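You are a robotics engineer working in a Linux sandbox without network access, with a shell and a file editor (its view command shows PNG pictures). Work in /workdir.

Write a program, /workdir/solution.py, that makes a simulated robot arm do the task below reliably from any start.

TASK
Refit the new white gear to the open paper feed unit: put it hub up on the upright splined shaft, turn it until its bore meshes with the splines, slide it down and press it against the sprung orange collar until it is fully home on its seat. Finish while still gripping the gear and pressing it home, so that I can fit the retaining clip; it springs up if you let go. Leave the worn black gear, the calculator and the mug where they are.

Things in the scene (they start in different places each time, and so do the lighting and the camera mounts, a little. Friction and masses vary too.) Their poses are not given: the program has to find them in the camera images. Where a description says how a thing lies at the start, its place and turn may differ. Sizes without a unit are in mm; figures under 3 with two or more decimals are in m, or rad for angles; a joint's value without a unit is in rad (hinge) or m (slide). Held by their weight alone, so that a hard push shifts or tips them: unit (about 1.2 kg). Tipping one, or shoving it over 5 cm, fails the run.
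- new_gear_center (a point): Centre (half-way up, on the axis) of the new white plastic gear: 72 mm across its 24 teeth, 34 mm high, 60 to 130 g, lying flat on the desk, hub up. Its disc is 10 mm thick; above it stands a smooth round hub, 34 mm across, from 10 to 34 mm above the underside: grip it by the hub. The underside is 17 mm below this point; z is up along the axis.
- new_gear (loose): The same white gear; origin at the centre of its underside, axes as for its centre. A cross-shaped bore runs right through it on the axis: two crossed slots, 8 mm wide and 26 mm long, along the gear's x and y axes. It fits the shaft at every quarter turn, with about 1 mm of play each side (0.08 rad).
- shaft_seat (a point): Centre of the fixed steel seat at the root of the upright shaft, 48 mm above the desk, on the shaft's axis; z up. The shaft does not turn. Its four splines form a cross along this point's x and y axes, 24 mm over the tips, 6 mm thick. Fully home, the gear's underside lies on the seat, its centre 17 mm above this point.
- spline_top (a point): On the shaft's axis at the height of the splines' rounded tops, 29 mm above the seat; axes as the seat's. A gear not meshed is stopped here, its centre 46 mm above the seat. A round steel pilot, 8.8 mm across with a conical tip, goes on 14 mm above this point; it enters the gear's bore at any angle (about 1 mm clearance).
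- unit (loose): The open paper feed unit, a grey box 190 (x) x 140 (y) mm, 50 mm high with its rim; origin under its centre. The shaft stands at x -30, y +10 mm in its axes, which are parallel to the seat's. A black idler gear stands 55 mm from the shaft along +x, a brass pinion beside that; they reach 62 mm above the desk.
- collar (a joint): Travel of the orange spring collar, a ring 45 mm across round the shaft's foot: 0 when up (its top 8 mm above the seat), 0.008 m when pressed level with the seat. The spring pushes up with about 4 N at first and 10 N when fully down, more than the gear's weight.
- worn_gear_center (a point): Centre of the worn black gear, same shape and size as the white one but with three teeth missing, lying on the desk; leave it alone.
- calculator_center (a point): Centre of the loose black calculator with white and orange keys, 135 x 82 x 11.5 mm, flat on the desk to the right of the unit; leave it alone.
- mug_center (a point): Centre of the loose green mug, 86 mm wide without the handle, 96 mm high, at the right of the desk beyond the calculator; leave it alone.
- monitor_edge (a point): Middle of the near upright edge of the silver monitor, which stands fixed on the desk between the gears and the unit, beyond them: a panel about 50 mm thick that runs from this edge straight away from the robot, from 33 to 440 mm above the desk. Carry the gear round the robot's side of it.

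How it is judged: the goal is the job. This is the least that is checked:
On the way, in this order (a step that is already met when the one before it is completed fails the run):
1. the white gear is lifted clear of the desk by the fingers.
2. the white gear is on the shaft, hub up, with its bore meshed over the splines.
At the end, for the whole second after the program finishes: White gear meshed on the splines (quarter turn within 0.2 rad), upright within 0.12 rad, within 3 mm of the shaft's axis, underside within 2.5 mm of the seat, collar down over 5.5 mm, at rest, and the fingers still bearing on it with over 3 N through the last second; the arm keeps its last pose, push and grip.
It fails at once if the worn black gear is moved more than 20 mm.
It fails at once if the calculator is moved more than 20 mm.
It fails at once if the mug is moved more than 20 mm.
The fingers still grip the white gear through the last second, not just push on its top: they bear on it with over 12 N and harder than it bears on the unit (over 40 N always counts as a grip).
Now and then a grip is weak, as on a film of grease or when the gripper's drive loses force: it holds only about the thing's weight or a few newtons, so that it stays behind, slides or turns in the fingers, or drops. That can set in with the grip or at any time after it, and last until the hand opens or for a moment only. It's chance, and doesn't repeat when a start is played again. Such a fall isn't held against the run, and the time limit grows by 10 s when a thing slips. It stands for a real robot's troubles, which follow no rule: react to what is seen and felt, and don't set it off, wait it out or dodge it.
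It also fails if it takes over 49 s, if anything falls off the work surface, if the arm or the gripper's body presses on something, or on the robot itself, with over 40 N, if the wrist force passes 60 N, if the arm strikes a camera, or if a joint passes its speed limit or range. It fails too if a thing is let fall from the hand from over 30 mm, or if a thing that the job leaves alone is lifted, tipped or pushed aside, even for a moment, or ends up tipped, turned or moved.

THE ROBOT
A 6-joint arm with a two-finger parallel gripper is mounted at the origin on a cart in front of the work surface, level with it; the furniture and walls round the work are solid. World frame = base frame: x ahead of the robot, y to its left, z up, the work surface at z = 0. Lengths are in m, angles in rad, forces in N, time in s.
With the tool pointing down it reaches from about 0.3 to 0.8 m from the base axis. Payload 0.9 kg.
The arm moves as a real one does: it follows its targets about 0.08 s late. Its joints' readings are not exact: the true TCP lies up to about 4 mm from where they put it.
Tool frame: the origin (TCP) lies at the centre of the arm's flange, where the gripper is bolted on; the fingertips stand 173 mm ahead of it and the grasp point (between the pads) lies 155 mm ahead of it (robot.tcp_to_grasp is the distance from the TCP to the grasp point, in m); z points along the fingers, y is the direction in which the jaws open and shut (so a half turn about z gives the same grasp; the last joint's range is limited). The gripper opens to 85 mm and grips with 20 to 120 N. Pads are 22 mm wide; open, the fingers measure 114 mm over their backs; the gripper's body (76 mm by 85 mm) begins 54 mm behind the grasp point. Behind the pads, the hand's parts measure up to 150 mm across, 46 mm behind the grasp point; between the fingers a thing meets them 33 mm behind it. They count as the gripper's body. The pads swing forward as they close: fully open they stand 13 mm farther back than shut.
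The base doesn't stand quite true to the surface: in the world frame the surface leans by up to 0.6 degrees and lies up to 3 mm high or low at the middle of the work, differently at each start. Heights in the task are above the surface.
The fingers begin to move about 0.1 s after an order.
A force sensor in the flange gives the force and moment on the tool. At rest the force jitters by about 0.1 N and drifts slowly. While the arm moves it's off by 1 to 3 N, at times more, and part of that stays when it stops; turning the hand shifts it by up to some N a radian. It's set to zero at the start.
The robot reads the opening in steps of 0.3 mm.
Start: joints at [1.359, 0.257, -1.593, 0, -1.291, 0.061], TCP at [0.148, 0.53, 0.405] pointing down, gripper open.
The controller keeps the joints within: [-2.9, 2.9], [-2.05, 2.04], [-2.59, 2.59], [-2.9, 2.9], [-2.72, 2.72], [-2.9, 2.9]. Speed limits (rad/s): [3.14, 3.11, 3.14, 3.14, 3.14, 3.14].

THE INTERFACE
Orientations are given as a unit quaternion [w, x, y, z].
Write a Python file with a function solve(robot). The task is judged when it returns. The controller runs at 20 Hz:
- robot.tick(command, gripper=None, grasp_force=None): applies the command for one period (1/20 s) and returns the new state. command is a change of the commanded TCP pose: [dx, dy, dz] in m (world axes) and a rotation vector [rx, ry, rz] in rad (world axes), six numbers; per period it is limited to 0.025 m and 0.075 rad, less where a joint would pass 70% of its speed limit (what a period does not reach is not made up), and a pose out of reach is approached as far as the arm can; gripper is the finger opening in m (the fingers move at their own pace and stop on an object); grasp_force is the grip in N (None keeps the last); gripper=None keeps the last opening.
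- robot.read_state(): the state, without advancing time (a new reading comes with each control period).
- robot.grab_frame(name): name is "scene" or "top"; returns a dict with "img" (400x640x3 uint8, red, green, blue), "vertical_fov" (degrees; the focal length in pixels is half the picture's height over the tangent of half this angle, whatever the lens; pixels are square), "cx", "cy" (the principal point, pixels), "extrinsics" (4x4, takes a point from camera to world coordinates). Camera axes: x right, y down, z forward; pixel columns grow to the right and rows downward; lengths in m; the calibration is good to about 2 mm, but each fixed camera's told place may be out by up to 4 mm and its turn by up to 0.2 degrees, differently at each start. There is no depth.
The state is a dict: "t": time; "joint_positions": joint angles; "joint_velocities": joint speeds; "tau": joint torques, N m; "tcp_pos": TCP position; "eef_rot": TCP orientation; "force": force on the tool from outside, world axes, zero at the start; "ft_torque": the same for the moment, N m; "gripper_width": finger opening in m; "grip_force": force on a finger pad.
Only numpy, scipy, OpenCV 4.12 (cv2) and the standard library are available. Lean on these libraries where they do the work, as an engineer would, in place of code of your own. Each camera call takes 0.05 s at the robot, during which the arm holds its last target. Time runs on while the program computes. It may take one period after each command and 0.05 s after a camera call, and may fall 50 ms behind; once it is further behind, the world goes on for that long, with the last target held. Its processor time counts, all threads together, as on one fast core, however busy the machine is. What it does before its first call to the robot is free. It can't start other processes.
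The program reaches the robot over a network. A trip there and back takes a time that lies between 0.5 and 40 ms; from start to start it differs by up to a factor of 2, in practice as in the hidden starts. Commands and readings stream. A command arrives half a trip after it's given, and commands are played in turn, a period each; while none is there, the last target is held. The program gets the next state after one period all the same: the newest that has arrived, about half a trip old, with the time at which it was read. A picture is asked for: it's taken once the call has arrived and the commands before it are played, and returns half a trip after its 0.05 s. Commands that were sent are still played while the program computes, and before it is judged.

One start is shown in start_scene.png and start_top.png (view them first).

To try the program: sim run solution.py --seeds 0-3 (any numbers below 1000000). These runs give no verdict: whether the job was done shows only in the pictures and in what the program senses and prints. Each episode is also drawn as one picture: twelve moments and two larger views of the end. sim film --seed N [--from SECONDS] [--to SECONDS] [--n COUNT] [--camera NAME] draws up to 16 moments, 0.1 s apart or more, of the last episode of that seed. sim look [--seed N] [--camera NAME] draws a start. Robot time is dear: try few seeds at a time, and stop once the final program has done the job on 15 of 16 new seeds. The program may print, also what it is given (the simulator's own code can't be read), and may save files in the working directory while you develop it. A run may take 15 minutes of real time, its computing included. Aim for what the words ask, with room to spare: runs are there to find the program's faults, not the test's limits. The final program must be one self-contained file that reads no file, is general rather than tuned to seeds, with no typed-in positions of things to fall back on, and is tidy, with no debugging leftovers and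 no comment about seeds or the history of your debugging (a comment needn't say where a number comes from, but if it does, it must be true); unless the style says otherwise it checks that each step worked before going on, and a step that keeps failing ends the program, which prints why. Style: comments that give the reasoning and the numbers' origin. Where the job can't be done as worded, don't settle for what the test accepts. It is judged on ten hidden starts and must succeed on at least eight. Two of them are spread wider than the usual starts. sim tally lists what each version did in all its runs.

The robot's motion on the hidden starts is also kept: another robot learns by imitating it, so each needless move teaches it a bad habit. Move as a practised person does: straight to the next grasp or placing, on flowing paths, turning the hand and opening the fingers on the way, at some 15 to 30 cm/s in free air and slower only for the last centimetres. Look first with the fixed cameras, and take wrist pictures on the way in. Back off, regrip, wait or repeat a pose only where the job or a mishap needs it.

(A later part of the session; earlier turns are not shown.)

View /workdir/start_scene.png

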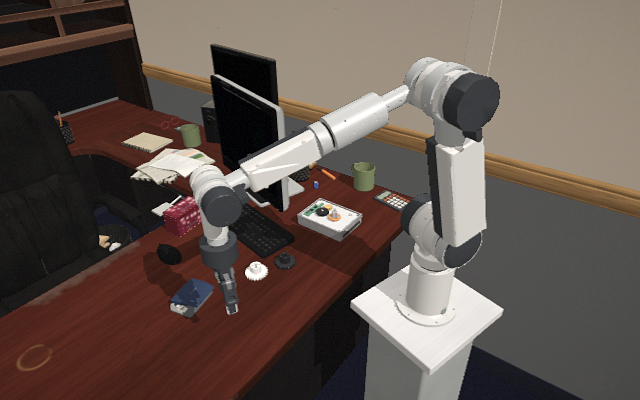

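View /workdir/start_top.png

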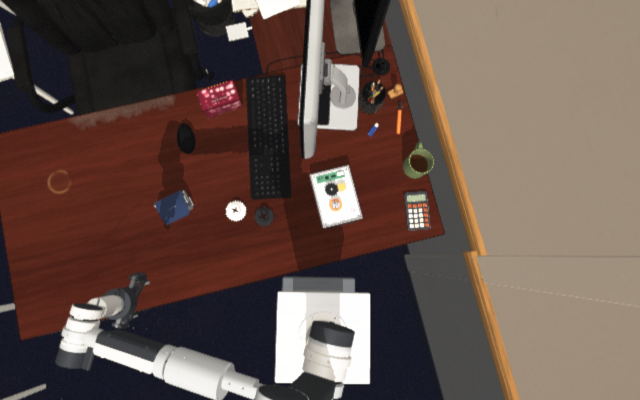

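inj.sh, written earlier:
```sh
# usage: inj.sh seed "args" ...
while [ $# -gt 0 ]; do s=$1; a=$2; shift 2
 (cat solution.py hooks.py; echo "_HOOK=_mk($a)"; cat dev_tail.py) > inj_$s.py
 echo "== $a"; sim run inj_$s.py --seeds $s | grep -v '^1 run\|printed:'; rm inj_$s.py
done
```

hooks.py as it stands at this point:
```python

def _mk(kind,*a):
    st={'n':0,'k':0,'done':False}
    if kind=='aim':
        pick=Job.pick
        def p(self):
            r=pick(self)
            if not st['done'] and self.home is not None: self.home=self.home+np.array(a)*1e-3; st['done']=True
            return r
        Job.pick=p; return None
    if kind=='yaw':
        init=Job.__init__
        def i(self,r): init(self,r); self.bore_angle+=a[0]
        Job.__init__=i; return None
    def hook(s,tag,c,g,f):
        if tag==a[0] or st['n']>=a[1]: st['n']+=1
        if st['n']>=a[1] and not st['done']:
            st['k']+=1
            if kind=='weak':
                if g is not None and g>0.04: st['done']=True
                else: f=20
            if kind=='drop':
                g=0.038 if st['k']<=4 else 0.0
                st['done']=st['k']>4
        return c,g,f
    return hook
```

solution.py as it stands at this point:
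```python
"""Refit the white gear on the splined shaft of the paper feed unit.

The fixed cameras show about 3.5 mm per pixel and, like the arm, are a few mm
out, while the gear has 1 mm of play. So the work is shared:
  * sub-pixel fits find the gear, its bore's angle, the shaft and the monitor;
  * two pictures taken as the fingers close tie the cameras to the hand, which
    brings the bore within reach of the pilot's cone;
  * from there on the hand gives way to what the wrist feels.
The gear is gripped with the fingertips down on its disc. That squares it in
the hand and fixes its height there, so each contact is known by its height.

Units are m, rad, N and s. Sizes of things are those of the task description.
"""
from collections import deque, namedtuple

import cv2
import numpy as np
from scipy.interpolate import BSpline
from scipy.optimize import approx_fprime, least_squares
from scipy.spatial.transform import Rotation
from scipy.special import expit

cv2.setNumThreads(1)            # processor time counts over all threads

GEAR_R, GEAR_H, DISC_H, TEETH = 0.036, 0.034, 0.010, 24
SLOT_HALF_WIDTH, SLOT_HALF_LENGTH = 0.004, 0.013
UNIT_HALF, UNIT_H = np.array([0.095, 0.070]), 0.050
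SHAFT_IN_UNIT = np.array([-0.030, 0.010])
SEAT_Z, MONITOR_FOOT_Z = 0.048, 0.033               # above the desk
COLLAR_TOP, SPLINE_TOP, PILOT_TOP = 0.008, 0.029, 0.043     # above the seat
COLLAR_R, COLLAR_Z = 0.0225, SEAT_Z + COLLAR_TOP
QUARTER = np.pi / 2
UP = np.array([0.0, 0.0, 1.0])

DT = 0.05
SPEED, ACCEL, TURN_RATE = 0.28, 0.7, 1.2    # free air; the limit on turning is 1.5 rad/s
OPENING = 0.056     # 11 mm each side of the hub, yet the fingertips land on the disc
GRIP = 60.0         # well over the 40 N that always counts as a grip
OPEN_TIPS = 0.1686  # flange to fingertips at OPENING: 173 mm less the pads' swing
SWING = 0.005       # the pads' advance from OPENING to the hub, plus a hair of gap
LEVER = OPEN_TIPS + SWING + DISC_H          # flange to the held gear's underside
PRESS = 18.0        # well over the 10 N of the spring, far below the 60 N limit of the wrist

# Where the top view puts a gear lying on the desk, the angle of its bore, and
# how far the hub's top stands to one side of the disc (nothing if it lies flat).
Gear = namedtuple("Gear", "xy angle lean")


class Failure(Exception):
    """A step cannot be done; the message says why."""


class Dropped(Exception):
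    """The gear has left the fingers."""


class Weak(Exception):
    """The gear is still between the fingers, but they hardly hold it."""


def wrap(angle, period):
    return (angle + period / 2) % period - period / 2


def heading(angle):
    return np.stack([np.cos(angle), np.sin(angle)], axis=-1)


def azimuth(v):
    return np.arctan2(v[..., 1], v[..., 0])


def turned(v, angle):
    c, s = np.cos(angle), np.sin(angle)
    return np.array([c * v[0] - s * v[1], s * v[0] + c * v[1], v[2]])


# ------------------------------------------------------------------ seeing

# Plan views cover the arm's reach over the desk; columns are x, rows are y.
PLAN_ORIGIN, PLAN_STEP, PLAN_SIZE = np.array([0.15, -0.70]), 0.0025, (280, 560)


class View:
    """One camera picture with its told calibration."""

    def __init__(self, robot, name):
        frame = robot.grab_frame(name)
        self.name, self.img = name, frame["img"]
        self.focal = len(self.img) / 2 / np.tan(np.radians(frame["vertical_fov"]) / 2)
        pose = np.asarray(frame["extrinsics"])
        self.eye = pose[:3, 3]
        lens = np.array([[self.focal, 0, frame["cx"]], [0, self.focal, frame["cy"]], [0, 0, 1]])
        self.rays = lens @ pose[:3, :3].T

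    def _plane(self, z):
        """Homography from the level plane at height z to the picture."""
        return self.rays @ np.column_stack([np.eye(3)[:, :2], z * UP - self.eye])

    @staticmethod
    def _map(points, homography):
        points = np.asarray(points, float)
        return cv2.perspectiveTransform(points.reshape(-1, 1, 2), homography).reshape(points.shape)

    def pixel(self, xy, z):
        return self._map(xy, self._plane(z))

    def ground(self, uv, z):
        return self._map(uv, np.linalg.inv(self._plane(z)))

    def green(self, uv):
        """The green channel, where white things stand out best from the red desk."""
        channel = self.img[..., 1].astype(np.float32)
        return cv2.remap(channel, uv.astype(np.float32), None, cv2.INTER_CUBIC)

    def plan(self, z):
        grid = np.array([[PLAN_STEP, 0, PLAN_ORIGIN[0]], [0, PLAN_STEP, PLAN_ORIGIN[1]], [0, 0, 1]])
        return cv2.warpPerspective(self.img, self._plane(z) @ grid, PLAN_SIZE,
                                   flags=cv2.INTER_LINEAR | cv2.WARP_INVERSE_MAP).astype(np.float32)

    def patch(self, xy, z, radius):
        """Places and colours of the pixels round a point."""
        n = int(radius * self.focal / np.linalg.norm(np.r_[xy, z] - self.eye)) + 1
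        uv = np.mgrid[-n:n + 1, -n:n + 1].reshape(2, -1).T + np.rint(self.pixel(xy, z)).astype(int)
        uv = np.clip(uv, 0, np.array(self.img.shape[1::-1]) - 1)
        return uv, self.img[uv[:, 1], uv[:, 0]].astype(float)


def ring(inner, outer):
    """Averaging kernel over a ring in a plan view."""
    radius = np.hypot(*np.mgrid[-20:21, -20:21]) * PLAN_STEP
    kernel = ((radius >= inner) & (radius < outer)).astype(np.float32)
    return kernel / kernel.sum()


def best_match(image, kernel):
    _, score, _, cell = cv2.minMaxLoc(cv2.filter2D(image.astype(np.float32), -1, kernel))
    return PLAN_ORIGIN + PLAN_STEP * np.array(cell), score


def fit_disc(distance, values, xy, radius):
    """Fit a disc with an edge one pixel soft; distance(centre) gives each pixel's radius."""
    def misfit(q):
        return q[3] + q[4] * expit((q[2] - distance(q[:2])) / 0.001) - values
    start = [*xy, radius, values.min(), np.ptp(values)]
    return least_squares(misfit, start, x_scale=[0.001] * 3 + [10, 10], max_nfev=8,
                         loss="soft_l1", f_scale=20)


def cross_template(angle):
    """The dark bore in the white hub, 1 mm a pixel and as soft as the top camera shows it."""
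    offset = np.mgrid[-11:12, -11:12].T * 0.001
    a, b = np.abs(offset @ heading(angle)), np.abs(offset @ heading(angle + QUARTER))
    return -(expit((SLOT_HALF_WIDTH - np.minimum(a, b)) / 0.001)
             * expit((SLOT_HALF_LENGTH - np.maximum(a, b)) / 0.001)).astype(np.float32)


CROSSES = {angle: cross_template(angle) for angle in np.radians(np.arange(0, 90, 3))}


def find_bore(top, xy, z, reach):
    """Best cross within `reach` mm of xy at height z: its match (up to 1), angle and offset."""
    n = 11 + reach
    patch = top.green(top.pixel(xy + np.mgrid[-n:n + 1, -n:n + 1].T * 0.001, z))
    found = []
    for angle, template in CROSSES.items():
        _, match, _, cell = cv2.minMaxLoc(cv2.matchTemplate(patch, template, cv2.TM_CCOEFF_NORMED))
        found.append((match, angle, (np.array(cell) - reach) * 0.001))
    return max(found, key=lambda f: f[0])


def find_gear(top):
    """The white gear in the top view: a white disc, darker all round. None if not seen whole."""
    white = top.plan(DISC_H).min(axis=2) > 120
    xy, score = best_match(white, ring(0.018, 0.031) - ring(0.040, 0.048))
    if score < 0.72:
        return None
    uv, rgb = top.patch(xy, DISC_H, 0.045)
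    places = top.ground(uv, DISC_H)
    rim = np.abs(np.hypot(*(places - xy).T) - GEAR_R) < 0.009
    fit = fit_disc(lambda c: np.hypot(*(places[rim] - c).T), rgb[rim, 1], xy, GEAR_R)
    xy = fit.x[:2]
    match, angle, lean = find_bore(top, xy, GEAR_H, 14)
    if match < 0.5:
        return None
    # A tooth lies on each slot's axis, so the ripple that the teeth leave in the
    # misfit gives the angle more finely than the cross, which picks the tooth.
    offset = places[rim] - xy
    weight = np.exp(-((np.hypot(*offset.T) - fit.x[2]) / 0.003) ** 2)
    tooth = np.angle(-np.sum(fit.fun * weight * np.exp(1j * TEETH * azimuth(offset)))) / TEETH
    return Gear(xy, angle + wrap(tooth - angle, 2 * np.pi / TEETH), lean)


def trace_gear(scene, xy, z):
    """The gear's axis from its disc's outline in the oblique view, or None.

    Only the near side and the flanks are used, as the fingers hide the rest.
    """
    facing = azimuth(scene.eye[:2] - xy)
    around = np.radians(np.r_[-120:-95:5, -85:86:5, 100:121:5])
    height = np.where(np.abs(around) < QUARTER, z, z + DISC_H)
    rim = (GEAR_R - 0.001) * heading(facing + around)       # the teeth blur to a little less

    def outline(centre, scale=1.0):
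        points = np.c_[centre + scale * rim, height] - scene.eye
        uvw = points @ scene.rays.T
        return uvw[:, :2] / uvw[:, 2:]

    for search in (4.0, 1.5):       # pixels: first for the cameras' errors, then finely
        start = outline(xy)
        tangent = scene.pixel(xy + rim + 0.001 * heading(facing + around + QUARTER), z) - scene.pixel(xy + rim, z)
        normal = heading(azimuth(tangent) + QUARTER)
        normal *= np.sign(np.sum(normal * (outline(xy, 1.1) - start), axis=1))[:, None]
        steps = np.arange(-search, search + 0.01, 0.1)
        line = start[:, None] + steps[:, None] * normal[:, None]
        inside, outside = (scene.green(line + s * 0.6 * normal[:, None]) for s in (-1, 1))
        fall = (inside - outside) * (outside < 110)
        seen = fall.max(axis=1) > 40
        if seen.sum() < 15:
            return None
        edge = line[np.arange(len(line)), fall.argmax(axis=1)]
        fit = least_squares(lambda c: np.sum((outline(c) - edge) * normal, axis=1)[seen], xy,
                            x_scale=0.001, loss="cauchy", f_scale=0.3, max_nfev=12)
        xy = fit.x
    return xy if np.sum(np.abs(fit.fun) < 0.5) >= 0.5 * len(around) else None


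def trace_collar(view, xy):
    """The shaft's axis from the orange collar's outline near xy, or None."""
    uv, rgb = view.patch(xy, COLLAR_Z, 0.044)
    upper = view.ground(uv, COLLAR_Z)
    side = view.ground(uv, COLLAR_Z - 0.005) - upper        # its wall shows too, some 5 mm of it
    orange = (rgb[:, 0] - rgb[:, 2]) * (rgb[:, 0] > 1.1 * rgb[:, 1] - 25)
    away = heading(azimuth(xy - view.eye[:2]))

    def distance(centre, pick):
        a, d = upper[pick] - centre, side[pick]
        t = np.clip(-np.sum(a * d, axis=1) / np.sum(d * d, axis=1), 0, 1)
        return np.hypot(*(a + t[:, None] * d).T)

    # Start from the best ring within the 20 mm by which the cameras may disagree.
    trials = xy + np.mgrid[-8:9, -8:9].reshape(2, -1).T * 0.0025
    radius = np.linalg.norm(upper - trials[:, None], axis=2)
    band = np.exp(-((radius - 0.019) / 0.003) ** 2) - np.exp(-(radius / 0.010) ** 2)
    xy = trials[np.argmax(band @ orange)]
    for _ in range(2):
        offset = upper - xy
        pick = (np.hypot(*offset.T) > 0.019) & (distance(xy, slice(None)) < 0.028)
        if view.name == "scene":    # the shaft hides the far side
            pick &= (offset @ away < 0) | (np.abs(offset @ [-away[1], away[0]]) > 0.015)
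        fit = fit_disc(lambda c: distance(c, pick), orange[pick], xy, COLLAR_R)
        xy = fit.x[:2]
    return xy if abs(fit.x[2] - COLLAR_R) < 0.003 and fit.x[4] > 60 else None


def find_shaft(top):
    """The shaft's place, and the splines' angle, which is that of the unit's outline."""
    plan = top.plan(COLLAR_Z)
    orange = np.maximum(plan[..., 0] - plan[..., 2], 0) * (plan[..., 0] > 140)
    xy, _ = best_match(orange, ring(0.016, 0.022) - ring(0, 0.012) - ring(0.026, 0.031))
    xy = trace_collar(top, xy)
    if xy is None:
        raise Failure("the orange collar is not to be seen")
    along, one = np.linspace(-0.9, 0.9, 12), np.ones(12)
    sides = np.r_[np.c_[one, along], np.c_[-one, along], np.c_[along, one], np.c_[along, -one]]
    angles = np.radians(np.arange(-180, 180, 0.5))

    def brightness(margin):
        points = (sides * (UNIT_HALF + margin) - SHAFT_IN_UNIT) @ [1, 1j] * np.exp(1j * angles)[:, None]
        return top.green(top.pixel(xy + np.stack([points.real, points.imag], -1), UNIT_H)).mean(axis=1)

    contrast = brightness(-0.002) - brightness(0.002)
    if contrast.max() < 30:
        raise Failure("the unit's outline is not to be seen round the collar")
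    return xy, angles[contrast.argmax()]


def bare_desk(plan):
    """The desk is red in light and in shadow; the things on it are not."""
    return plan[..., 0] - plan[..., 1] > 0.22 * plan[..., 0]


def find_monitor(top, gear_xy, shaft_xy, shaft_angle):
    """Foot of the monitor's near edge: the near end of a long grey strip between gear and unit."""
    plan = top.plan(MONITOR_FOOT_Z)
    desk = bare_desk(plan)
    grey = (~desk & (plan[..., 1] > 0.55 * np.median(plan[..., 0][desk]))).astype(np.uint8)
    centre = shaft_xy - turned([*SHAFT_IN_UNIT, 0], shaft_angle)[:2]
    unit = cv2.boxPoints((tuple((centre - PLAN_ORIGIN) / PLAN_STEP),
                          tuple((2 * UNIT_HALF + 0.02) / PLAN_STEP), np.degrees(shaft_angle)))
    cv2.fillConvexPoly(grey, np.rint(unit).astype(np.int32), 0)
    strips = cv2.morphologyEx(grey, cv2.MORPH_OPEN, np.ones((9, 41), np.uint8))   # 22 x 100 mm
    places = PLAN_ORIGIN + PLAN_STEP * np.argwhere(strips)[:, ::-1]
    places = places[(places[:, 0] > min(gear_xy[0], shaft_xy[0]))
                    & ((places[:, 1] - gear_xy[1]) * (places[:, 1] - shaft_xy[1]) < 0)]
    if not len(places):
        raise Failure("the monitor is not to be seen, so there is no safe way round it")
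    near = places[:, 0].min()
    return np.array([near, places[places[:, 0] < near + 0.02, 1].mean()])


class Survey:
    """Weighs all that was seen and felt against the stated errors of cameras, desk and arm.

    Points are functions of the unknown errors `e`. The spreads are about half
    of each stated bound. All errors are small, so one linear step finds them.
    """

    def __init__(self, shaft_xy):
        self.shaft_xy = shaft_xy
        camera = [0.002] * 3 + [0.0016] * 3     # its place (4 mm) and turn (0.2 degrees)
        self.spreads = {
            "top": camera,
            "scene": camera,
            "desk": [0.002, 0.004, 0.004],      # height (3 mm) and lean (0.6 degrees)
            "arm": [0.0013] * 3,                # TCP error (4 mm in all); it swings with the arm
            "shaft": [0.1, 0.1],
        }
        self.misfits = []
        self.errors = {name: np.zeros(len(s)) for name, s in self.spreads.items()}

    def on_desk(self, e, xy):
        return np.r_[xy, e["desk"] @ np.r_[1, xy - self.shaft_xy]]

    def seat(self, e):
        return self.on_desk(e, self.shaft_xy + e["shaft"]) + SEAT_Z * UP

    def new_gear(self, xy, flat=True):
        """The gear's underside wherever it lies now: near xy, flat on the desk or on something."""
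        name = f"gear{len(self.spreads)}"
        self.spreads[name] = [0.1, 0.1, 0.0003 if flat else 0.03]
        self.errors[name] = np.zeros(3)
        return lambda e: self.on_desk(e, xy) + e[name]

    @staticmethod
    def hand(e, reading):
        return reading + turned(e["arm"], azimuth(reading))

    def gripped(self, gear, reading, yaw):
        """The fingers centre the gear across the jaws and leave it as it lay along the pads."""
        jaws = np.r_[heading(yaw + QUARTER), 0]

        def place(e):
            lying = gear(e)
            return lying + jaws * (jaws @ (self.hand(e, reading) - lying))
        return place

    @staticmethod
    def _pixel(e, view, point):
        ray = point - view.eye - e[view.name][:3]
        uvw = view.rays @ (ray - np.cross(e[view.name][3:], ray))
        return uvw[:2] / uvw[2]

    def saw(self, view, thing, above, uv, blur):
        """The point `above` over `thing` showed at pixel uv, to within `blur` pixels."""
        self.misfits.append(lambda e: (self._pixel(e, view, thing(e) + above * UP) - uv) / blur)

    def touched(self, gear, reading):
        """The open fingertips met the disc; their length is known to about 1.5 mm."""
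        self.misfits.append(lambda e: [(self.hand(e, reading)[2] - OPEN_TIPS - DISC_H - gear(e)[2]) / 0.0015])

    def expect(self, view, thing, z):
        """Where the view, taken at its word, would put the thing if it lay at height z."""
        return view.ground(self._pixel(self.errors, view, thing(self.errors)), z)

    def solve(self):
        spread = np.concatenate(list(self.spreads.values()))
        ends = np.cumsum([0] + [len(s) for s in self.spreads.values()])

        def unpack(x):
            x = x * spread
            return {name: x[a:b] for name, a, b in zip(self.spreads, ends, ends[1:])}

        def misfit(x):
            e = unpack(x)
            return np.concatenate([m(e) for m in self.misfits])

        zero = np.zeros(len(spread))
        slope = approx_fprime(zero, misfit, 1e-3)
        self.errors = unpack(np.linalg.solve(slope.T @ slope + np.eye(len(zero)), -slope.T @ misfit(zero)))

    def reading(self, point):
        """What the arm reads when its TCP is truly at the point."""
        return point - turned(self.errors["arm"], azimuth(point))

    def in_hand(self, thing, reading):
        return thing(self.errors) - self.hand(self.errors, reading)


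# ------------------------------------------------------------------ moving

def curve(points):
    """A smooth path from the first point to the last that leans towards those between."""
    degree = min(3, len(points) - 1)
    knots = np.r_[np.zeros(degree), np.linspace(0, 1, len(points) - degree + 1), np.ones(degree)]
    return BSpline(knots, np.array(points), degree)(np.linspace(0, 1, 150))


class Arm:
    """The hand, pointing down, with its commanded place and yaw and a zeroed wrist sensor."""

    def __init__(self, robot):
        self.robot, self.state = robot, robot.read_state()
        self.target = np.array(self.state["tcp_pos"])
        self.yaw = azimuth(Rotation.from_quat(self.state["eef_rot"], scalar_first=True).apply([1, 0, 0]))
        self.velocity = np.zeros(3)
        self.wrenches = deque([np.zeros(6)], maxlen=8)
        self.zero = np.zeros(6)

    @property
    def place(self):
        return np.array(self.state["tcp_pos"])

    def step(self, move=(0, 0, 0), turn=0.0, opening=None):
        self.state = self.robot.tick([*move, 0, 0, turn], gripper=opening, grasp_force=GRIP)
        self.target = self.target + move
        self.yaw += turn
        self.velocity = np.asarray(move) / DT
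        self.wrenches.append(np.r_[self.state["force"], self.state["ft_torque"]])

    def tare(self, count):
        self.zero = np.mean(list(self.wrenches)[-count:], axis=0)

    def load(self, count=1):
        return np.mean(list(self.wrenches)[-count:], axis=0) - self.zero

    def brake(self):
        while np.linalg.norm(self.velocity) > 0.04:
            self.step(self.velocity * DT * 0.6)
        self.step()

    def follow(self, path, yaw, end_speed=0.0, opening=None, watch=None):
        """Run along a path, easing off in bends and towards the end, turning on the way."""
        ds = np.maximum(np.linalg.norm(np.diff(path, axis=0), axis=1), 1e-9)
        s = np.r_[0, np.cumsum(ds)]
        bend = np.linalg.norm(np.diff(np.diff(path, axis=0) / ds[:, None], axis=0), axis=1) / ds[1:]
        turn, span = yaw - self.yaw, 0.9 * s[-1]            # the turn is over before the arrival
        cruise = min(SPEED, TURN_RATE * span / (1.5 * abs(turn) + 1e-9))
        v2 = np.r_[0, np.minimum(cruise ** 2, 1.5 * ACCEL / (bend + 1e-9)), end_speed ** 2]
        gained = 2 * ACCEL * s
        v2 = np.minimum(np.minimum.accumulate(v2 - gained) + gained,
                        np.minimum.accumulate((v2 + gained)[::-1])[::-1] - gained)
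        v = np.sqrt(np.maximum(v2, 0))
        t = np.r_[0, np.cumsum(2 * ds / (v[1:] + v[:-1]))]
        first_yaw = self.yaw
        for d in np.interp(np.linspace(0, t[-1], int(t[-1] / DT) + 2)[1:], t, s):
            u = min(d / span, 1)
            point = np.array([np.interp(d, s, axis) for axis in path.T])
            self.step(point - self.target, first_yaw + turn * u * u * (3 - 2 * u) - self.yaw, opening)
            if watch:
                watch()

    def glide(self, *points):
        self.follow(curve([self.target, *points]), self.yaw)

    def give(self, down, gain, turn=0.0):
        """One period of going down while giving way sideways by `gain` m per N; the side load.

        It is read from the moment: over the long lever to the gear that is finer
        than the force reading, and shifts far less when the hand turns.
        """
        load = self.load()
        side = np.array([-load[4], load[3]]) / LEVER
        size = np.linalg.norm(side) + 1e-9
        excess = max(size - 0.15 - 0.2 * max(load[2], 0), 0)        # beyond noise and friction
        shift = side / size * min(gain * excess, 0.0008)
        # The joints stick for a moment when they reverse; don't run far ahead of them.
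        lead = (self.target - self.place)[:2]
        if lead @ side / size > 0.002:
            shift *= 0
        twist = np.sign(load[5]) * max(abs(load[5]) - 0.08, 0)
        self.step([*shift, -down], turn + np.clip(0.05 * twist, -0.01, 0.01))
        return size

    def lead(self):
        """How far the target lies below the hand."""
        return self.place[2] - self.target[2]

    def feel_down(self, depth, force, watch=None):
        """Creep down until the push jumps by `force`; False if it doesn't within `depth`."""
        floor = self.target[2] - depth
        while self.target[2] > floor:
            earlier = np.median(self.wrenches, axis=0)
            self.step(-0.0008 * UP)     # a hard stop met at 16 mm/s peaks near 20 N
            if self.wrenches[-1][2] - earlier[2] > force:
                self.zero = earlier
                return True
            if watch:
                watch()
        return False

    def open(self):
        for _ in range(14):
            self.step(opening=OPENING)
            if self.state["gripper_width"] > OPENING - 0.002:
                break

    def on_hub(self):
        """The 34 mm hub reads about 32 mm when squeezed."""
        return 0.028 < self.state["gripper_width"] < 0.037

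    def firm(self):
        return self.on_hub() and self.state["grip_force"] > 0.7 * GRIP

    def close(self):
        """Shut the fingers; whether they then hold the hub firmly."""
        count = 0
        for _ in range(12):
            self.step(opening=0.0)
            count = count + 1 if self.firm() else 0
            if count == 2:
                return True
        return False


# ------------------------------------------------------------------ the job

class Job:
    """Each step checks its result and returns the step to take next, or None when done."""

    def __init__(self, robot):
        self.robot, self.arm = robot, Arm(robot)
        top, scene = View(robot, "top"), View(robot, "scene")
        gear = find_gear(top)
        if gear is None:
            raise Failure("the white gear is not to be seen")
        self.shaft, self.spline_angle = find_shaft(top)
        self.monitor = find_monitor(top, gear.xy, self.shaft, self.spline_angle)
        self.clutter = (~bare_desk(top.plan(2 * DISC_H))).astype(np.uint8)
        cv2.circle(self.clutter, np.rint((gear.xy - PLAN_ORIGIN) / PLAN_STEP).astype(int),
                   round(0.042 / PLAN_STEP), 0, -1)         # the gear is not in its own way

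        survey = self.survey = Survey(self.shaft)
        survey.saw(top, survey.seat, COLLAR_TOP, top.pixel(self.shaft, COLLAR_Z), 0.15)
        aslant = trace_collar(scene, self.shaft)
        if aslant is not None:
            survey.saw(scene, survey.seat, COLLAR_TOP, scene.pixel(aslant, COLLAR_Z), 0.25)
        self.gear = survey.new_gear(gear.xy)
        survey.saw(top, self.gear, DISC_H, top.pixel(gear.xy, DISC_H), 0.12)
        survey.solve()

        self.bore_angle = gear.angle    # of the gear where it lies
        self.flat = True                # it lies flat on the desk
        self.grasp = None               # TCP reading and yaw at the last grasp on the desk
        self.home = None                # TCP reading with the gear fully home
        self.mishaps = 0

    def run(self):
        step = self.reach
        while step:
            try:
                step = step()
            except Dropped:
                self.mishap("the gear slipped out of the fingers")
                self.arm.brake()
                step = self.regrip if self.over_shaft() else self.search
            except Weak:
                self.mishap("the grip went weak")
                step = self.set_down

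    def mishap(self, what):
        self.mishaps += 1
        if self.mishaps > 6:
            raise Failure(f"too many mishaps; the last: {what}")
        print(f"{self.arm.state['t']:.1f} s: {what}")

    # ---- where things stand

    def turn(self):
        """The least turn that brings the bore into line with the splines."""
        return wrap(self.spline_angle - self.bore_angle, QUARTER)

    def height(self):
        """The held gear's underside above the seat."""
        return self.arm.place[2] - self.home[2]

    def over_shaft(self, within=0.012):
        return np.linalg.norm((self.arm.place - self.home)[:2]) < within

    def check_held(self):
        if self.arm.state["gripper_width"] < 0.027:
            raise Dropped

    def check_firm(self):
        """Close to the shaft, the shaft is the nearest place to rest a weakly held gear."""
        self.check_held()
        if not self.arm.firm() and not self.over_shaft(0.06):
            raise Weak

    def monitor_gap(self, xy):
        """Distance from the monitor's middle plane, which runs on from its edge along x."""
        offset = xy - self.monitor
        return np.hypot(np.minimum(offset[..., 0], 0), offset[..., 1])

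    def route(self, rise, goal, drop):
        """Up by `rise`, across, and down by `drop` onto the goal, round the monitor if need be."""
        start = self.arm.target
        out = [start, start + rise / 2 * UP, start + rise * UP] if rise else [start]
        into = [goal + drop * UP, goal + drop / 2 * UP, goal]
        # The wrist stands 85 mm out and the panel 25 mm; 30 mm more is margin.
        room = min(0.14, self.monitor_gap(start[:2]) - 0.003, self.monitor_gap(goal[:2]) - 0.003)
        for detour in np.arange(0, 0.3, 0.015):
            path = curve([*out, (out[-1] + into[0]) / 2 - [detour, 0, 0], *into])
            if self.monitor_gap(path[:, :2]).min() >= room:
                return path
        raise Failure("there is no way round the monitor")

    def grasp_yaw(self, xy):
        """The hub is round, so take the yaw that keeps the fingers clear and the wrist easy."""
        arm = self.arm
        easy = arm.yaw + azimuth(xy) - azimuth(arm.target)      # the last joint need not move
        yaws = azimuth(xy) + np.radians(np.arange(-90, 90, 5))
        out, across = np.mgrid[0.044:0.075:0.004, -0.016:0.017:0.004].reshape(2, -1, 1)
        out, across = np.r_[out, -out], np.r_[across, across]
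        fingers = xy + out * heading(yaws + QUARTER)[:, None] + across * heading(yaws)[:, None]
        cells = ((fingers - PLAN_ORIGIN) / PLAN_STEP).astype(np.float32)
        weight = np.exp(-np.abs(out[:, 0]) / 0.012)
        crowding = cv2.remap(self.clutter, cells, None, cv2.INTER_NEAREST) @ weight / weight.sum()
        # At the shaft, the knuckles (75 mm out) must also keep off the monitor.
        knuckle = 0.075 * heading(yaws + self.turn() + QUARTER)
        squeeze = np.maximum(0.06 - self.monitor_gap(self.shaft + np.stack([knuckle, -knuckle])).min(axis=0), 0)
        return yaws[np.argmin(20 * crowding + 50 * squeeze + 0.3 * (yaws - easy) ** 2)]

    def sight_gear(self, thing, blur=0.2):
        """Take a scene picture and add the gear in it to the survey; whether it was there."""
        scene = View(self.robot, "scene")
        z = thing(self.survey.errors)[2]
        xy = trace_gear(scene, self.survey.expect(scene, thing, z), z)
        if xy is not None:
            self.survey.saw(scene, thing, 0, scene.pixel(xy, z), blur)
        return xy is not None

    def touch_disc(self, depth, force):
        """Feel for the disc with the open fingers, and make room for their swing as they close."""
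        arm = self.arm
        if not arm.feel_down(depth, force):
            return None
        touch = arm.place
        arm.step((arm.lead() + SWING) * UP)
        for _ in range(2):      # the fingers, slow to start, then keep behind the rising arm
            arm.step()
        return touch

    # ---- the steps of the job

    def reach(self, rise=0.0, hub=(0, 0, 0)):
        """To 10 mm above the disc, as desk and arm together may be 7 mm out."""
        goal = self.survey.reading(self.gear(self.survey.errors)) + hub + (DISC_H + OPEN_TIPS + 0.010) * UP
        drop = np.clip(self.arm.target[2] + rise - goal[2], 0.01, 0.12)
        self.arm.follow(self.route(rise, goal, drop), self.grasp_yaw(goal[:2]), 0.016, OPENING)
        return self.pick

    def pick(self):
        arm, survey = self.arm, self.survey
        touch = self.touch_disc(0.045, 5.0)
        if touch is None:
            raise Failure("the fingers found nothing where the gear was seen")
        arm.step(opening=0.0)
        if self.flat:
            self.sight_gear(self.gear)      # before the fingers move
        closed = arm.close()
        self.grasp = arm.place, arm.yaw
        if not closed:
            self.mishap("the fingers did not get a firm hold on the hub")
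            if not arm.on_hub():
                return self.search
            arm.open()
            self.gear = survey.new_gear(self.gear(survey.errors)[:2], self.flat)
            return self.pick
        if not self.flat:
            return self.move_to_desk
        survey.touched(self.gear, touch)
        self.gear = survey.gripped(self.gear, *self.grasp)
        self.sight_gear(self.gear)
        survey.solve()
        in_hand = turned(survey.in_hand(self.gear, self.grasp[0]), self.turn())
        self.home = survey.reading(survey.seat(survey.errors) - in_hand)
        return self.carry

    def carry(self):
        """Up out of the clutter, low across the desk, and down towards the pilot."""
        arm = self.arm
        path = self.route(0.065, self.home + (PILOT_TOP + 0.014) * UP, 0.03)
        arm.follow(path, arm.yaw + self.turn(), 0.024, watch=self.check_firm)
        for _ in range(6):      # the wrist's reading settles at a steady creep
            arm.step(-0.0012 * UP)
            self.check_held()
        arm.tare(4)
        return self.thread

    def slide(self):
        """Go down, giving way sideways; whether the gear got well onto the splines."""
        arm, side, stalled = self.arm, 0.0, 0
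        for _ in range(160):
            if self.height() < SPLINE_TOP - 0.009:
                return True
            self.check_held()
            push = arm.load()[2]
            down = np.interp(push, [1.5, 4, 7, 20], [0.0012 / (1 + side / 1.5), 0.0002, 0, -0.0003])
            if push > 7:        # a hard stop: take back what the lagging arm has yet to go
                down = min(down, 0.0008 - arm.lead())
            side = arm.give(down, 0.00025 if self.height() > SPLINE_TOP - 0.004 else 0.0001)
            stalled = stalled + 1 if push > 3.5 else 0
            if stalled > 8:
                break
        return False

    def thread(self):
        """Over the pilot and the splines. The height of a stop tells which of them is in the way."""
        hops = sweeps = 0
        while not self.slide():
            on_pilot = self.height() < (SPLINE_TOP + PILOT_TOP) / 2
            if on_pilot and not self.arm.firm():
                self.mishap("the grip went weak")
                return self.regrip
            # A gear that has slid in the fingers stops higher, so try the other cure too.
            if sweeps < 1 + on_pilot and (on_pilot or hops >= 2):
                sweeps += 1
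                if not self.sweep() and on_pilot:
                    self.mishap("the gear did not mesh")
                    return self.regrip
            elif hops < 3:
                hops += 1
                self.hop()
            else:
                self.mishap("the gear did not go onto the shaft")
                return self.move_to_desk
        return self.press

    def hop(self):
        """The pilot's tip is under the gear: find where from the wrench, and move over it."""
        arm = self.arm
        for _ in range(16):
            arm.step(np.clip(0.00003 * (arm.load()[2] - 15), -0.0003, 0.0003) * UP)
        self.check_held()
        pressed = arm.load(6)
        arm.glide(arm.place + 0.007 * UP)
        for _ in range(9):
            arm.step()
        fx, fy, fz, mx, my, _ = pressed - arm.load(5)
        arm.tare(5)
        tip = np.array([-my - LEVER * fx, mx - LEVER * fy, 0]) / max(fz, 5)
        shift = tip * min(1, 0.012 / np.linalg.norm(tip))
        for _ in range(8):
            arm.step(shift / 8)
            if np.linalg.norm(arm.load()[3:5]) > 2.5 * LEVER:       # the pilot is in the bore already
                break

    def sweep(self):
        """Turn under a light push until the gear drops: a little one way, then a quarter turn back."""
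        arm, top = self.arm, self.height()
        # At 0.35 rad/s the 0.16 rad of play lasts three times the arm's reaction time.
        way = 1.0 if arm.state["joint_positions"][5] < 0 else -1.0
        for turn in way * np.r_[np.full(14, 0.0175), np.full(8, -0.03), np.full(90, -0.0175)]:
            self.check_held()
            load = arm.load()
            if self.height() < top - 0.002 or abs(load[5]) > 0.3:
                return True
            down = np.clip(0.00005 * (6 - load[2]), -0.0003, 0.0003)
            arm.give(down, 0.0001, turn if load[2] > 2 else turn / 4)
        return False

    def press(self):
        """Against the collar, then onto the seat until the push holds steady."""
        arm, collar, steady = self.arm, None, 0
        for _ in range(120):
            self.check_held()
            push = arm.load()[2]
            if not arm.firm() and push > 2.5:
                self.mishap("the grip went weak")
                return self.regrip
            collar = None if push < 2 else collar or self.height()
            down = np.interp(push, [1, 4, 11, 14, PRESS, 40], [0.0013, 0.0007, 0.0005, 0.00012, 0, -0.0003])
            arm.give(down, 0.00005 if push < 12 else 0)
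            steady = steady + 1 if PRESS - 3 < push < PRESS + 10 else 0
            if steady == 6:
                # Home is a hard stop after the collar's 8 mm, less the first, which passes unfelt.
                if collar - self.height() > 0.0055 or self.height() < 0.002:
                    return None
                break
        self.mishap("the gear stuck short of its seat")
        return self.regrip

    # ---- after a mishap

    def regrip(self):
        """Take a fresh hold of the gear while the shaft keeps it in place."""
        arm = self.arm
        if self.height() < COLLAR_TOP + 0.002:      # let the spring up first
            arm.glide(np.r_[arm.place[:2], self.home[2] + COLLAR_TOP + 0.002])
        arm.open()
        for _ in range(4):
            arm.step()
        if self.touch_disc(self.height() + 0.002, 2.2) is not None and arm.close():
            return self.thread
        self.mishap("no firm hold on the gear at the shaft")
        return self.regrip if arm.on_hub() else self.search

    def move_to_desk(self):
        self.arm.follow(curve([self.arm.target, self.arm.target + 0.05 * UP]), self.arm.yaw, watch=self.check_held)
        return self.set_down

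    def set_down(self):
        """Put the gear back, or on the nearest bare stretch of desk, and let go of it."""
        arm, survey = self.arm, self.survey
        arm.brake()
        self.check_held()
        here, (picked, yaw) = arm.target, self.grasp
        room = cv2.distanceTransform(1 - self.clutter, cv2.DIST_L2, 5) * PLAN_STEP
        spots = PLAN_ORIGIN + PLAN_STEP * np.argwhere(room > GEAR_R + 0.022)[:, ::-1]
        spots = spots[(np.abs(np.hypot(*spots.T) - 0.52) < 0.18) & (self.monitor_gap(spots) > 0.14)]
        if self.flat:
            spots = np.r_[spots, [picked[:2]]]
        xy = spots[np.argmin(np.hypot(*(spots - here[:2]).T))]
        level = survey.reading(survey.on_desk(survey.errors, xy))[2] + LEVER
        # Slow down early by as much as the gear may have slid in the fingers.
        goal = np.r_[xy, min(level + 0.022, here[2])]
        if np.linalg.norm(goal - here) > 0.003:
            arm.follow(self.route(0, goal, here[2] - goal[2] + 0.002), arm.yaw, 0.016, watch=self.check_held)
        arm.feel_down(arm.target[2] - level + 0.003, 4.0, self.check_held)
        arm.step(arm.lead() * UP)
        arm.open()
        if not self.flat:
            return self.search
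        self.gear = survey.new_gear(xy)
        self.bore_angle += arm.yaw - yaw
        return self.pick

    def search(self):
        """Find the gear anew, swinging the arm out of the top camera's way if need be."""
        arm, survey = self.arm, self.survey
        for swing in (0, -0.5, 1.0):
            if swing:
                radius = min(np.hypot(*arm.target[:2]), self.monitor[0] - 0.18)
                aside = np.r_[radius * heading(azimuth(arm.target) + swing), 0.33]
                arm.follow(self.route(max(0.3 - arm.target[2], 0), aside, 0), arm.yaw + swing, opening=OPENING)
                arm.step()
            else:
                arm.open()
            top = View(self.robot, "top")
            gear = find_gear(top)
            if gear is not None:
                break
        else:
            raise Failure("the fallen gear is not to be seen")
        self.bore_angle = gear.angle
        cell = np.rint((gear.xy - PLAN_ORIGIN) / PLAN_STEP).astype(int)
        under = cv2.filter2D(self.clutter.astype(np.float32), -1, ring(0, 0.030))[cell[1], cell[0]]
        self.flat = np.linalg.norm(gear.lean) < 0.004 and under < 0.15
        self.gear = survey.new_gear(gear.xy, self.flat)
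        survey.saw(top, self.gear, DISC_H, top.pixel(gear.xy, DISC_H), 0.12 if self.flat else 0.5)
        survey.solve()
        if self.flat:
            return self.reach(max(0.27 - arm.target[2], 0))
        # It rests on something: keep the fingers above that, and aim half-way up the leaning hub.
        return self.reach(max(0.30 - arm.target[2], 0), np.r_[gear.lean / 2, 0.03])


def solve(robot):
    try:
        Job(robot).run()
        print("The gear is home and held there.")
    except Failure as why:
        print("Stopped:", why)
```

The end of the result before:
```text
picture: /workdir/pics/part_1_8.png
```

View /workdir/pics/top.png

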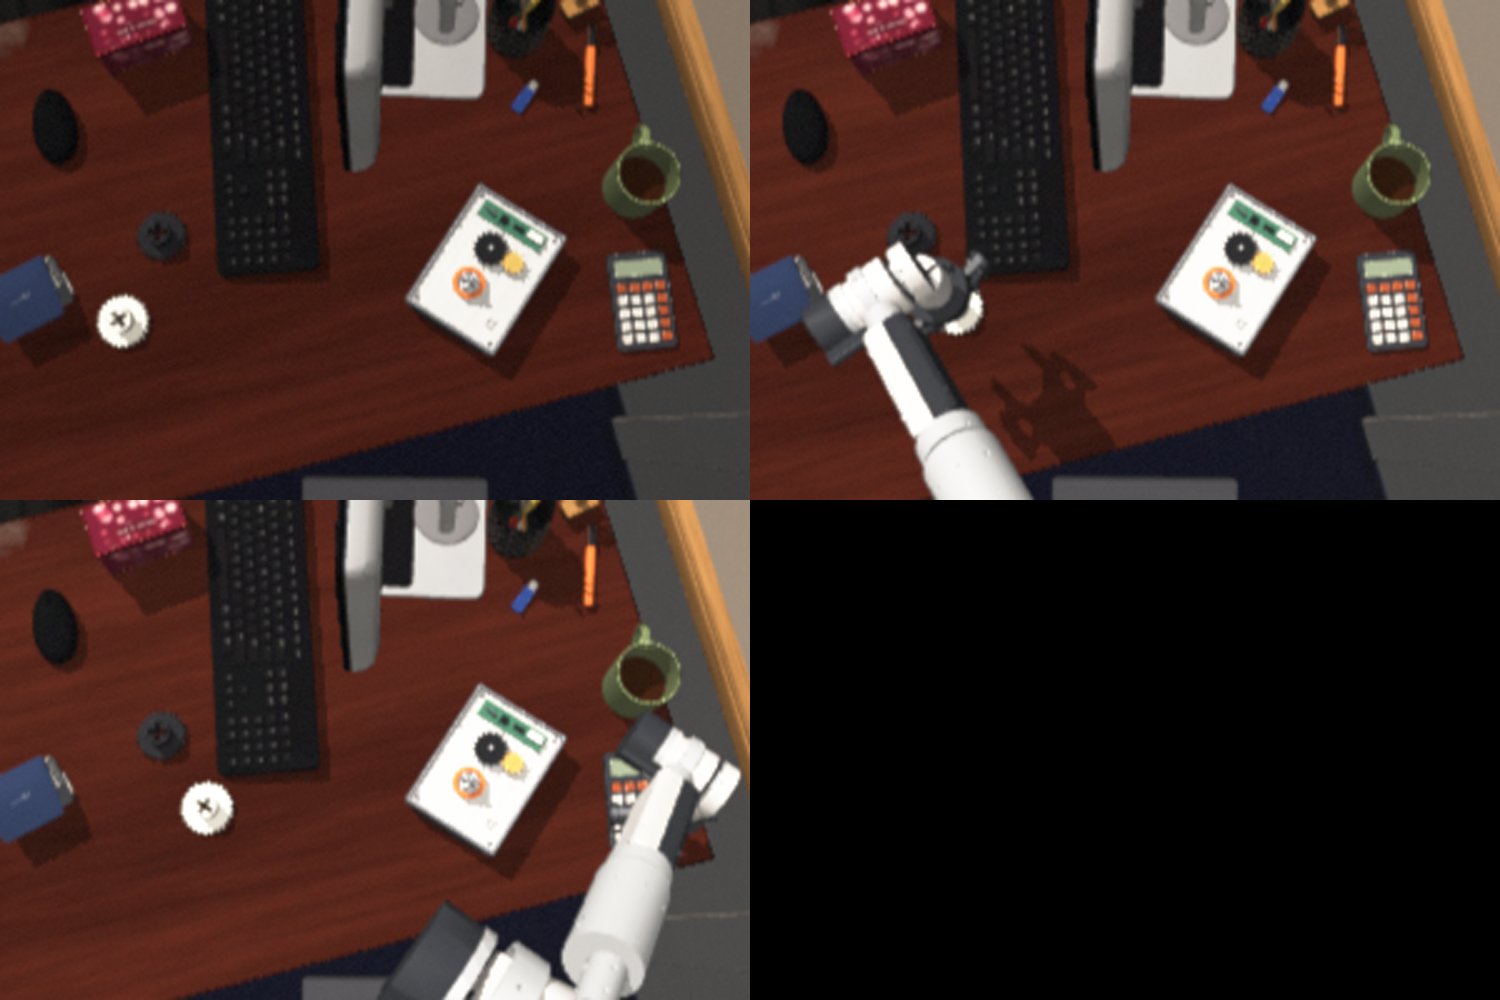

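```bash
cd /workdir; python3 - <<'E'
s=open('solution.py').read()
def between(a,b,new):
    global s
    i=s.index(a); j=s.index(b,i) if b else len(s); s=s[:i]+new+s[j:]
def rep(a,b):
    global s
    assert s.count(a)==1,(a,s.count(a)); s=s.replace(a,b)
between("def find_gear(","    uv, rgb = top.patch(xy, DISC_H",'''def white_things(top):
    """Plan of what is solidly white; the opening wipes out small marks such as keys."""
    white = (top.plan(DISC_H).min(axis=2) > 130).astype(np.uint8)
    return cv2.morphologyEx(white, cv2.MORPH_OPEN, np.ones((3, 3), np.uint8))


def find_gear(top, white):
    """The gear in the top view: a white disc of its size with a cross in it. None if not seen whole."""
    xy, score = best_match(white, ring(0.018, 0.031) - ring(0.040, 0.048))
    if score < 0.75:
        return None
''')
rep("""    if match < 0.5:
        return None""","""    if match < 0.6 or abs(fit.x[2] - GEAR_R) > 0.004:
        return None""")
rep("""        gear = find_gear(top)
        if gear is None:
            raise Failure("the white gear is not""","""        self.white = white_things(top)
        gear = find_gear(top, self.white)
        if gear is None:
            raise Failure("the white gear is not""")
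rep("""        cv2.circle(self.clutter, np.rint((gear.xy - PLAN_ORIGIN) / PLAN_STEP).astype(int),
                   round(0.042 / PLAN_STEP), 0, -1)         # the gear is not in its own way
""","""        for plan in (self.clutter, self.white):     # both now show all but the gear
            cv2.circle(plan, plan_cell(gear.xy), round(0.042 / PLAN_STEP), 0, -1)
""")
rep("def ring(inner",'''def plan_cell(xy):
    return np.rint((xy - PLAN_ORIGIN) / PLAN_STEP).astype(int)


def ring(inner''')
rep("""            gear = find_gear(top)
            if gear is not None:""","""            gear = find_gear(top, white_things(top) > cv2.dilate(self.white, np.ones((3, 3), np.uint8)))
            if gear is not None:""")
rep("""        cell = np.rint((gear.xy - PLAN_ORIGIN) / PLAN_STEP).astype(int)
        under = cv2.filter2D(self.clutter.astype(np.float32), -1, ring(0, 0.030))[cell[1], cell[0]]
""","""        column, row = plan_cell(gear.xy)
        under = cv2.filter2D(self.clutter.astype(np.float32), -1, ring(0, 0.030))[row, column]
""")
between("    def give(self","    def lead(self)",'''    def side_load(self, count=1):
        """Read from the moment: over the long lever to the gear that is finer than
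        the force reading, and shifts far less when the hand turns."""
        load = self.load(count)
        return np.array([-load[4], load[3]]) / LEVER

    def give(self, down, gain, turn=0.0):
        """One period of going down while giving way sideways by `gain` m per N."""
        load, side = self.load(), self.side_load()
        way = heading(azimuth(side))
        excess = max(side @ way - 0.15 - 0.15 * max(load[2], 0), 0)     # beyond noise and friction
        # The joints stick until the target is up to 3 mm away; leading by much more only winds them up.
        room = max(0.004 - (self.target - self.place)[:2] @ way, 0)
        twist = np.sign(load[5]) * max(abs(load[5]) - 0.12, 0)
        self.step([*way * min(gain * excess, 0.0008, room), -down], turn + np.clip(0.05 * twist, -0.01, 0.01))

''')
between("    def slide(self)","    def press(self)",'''    def slide(self):
        """Go down, giving way sideways; whether the gear got well onto the splines."""
        arm, stalled = self.arm, 0
        for _ in range(160):
            height, push = self.height(), arm.load()[2]
            if height < SPLINE_TOP - 0.009:
                return True
            self.check_held()
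            # Slower under a side load, so that the hand has time to follow the cone.
            free = 0.0012 / (1 + np.linalg.norm(arm.side_load()) / 1.5)
            down = np.interp(push, [1.5, 4, 8], [free, 0.0002, 0])
            if push > 8:        # a hard stop: take back what the lagging arm has yet to go
                down = min(0, 0.0005 - arm.lead())
            arm.give(down, 0.00025 if height > SPLINE_TOP - 0.004 else 0.0001)
            # Above the splines only a pilot wedging in a slot gives a lasting push.
            stalled = stalled + 1 if push > (2 if height > SPLINE_TOP + 0.003 else 4) else 0
            if stalled > 5:
                break
        return False

    def thread(self):
        """Over the pilot and onto the splines, finding out what is in the way at each stop."""
        arm, hops, sweeps = self.arm, 0, 0
        for _ in range(7):
            if self.slide():
                return self.press
            pivot = self.twist()
            if pivot is None:
                continue
            # A gear that has slid in the fingers stops high too, so only two hops go by height alone.
            high = self.height() > (SPLINE_TOP + PILOT_TOP) / 2
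            if np.linalg.norm(pivot) > 2.0 or (high and hops < 2):
                if hops == 3:
                    break
                hops += 1
                self.hop(heading(azimuth(pivot)))
            elif sweeps or not arm.firm():
                break
            else:
                sweeps += 1
                self.sweep()
        self.mishap("the gear did not go onto the splines")
        return self.move_to_desk if hops and self.height() > SPLINE_TOP + 0.003 else self.regrip

    def bear_and_turn(self, angle, gain, rate=0.35):
        """Turn under a push of 8 N or more; True as soon as the gear goes down.

        At 0.35 rad/s the 0.16 rad of play lasts three times the arm's reaction time.
        """
        arm, goal, top = self.arm, self.arm.yaw + angle, self.height()
        for _ in range(int(abs(angle) / (rate * DT)) + 30):
            self.check_held()
            push = arm.load()[2]
            if self.height() < top - 0.0025 and push < 4:
                return True
            if abs(goal - arm.yaw) < 0.005 or abs(arm.load()[5]) > 0.4:
                break
            turn = np.clip(goal - arm.yaw, -rate * DT, rate * DT) if push > 2.5 else 0.0
            arm.give(np.interp(push, [2, 8, 20, 35], [0.0005, 0, 0, -0.0003]) if gain or push < 3 else 0, gain, turn)
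        return False

    def twist(self):
        """Twist to and fro. A pilot that is off the gear's axis drags it sideways, at right
        angles to the offset. Gives the drag in N, turned towards the pilot; None if the gear went on."""
        drags = []
        for angle in (0.13, -0.26):
            if self.bear_and_turn(angle, 0.0, 0.5):
                return None
            self.arm.step()
            drags.append(self.arm.side_load(2))
        x, y = (drags[0] - drags[1]) / 2
        return None if self.bear_and_turn(0.13, 0.0, 0.5) else np.array([-y, x])

    def hop(self, way):
        """Lift off the pilot and move 5 mm towards it; the cone finds the last 3 mm."""
        arm = self.arm
        above = np.r_[arm.place[:2], max(self.home[2] + PILOT_TOP + 0.006, arm.place[2] + 0.006)]
        arm.glide(above, above + np.r_[0.005 * way, 0.005])
        self.settle()

    def sweep(self):
        """Centred but not meshed: within a quarter turn the bore must meet the splines."""
        way = 1.0 if self.arm.state["joint_positions"][5] > 0 else -1.0     # keeps the last joint in range
        self.bear_and_turn(way * (QUARTER + 0.1), 0.0003)

''')
rep("""        for _ in range(6):      # the wrist's reading settles at a steady creep
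            arm.step(-0.0012 * UP)
            self.check_held()
        arm.tare(4)
        return self.thread
""","""        self.settle()
        return self.thread

    def settle(self):
        \"\"\"Zero the wrist's reading on the way down; it settles at a steady creep.\"\"\"
        for _ in range(6):
            self.arm.step(-0.0012 * UP)
            self.check_held()
        self.arm.tare(4)
""")
rep("self.touch_disc(self.height() + 0.002, 2.2)","self.touch_disc(self.height() + 0.004, 2.2)")
rep("""        arm, survey = self.arm, self.survey
        for swing in""","""        arm, survey = self.arm, self.survey
        if self.flat and self.left_behind():
            return self.reach()
        for swing in""")
rep("""    def search(self):""","""    def left_behind(self):
        \"\"\"Whether the scene camera shows the gear still lying where it was gripped.\"\"\"
        survey, scene = self.survey, View(self.robot, "scene")
        place = self.gear(survey.errors)
        expected = survey.expect(scene, self.gear, place[2])
        xy = trace_gear(scene, expected, place[2])
        if xy is None or np.linalg.norm(xy - expected) > 0.005 or self.arm.target[2] < self.grasp[0][2] + 0.02:
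            return False
        self.gear = survey.new_gear(place[:2] + xy - expected)
        return True

    def search(self):""")
open('solution.py','w').write(s)
h=open('hooks.py').read().replace("else: f=20","else: f=20; g=0.0")
open('hooks.py','w').write(h)
t=open('t2.py').read().replace("find_gear(top)","find_gear(top,white_things(top))")
open('t2.py','w').write(t)
E
cat > t3.py <<'E'
from solution import *; import pickle,glob
class R:
    def __init__(s,f): s.f=f
    def grab_frame(s,n): return s.f
for p in sorted(glob.glob('data/r*.pkl')):
    log,pics=pickle.load(open(p,'rb')); top=View(R(pics[0][2]),'top'); w=white_things(top); k=ring(0.018, 0.031) - ring(0.040, 0.048)
    xy,s1=best_match(w,k); cv2.circle(w,plan_cell(xy),20,0,-1); xy2,s2=best_match(w,k)
    td=[l for l in log if l[0]=='touch_disc']; rc=[l for l in log if l[0]=='reach']
    i=next((i for i,l in enumerate(log) if l[0]=='touch_disc'));j=next(j for j in range(i,len(log)) if log[j][0]!='touch_disc')
    print(p,'%.2f'%s1,'next best %.2f'%s2,xy2.round(2),find_gear(top,w),'touch below start %.1f'%((log[i-1][1][2]-min(l[3]['tcp_pos'][2] for l in log[i:j]))*1e3))
E
python3 t3.py; sh inj.sh 8 "'aim',6,5,0" 9 "'yaw',0.5" 10 "'weak','carry',14"
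```

```text
data/r05702.pkl 1.00 next best 0.74 [ 0.42 -0.29] None touch below start 11.8
data/r14419.pkl 1.00 next best 0.75 [ 0.43 -0.3 ] Gear(xy=array([ 0.43414455, -0.30684108]), angle=np.float64(1.5402868924696205), lean=array([0.014, 0.002])) touch below start 13.1
data/r35225.pkl 1.00 next best 0.67 [ 0.42 -0.32] None touch below start 12.7
data/r53932.pkl 1.00 next best 0.77 [ 0.4  -0.34] Gear(xy=array([ 0.40208684, -0.3376123 ]), angle=np.float64(0.3276903779369901), lean=array([0., 0.])) touch below start 9.6
data/r57663.pkl 1.00 next best 0.72 [ 0.42 -0.32] None touch below start 12.9
data/r60064.pkl 1.00 next best 0.74 [ 0.41 -0.29] None touch below start 11.0
data/r67145.pkl 1.00 next best 0.72 [ 0.42 -0.32] None touch below start 9.9
data/r70228.pkl 1.00 next best 0.63 [ 0.51 -0.18] None touch below start 15.6
data/r75640.pkl 1.00 next best 0.70 [ 0.43 -0.31] None touch below start 7.4
data/r78114.pkl 1.00 next best 0.70 [ 0.42 -0.29] None touch below start 13.1
data/r78953.pkl 1.00 next best 0.77 [ 0.4  -0.29] Gear(xy=array([ 0.39820241, -0.29335592]), angle=np.float64(0.16157652689611768), lean=array([-0.001,  0.001])) touch below start 7.4
data/r86836.pkl 1.00 next best 0.77 [ 0.4  -0.29] Gear(xy=array([ 0.39445884, -0.29258255]), angle=np.float64(0.17972461841967224), lean=array([-0.001, -0.001])) touch below start 10.1
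== 'aim',6,5,0
seed 8: ran (27.76 s, 0.05 s of it while the program computed)
  peaks (forces smoothed over 0.04 s; joint_speed as a share of its limit): {'wrist_N': 26.56, 'joint_speed': 0.32}
    18.5 s: the gear did not go onto the splines
    The gear is home and held there.
    log 35225 reach@0.2 touch_disc@2.2 pick@3.2 carry@3.7 settle@5.7 slide@6.0 bear_and_turn@7.2 twist@7.5 bear_and_turn@7.6 twist@8.2 bear_and_turn@8.3 hop@8.6 settle@9.0 slide@9.3 bear_and_turn@10.5 twist@10.8 bear_and_turn@10.8 twist@11.4 bear_and_turn@11.5 hop@11.8 settle@12.2 slide@12.5 bear_and_turn@13.7 twist@14.0 bear_and_turn@14.1 twist@14.7 bear_and_turn@14.7 hop@15.0 settle@15.4 slide@15.7 bear_and_turn@17.3 twist@17.6 bear_and_turn@17.6 twist@18.2 bear_and_turn@18.2 regrip@18.5 touch_disc@19.0 regrip@19.5 slide@19.9 bear_and_turn@20.8 twist@21.1 bear_and_turn@21.2 twist@21.7 bear_and_turn@21.8 hop@22.1 settle@22.5 slide@22.8 press@24.1 @25.5
    end t 26.5 off [-22.38   1.5    0.28] F [-4.77  0.1  27.53] M [ 252.22 1120.01  -20.04] grip 63 w 32.0 sightings 6
seed 8 drawn, picture: /workdir/pics/film_28_8.png
== 'yaw',0.5
seed 9: ran (16.93 s, 0.07 s of it while the program computed)
  peaks (forces smoothed over 0.04 s; joint_speed as a share of its limit): {'wrist_N': 24.21, 'joint_speed': 0.34}
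    The gear is home and held there.
    log 57663 reach@0.2 touch_disc@2.3 pick@3.4 carry@3.8 settle@5.8 slide@6.1 bear_and_turn@7.6 twist@7.9 bear_and_turn@7.9 twist@8.5 bear_and_turn@8.5 slide@12.2 press@13.2 @14.7
    end t 15.6 off [ 2.43 -2.57  0.25] F [-6.48  2.03 24.18] M [734.93 788.62  97.57] grip 65 w 32.3 sightings 6
seed 9 drawn, picture: /workdir/pics/film_29_9.png
== 'weak','carry',14
seed 10: ran (11.35 s, 0.09 s of it while the program computed)
  peaks (forces smoothed over 0.04 s; joint_speed as a share of its limit): {'wrist_N': 23.64, 'joint_speed': 0.19}
    The gear is home and held there.
    log 86836 reach@0.2 touch_disc@2.5 pick@3.4 carry@3.8 settle@5.9 slide@6.2 press@7.7 @9.1
    end t 10.1 off [ 0.07 -0.07 -0.3 ] F [-5.26  3.16 24.27] M [ 624.07 1056.74  -20.2 ] grip 63 w 32.0 sightings 6
seed 10 drawn, picture: /workdir/pics/film_30_10.png
```

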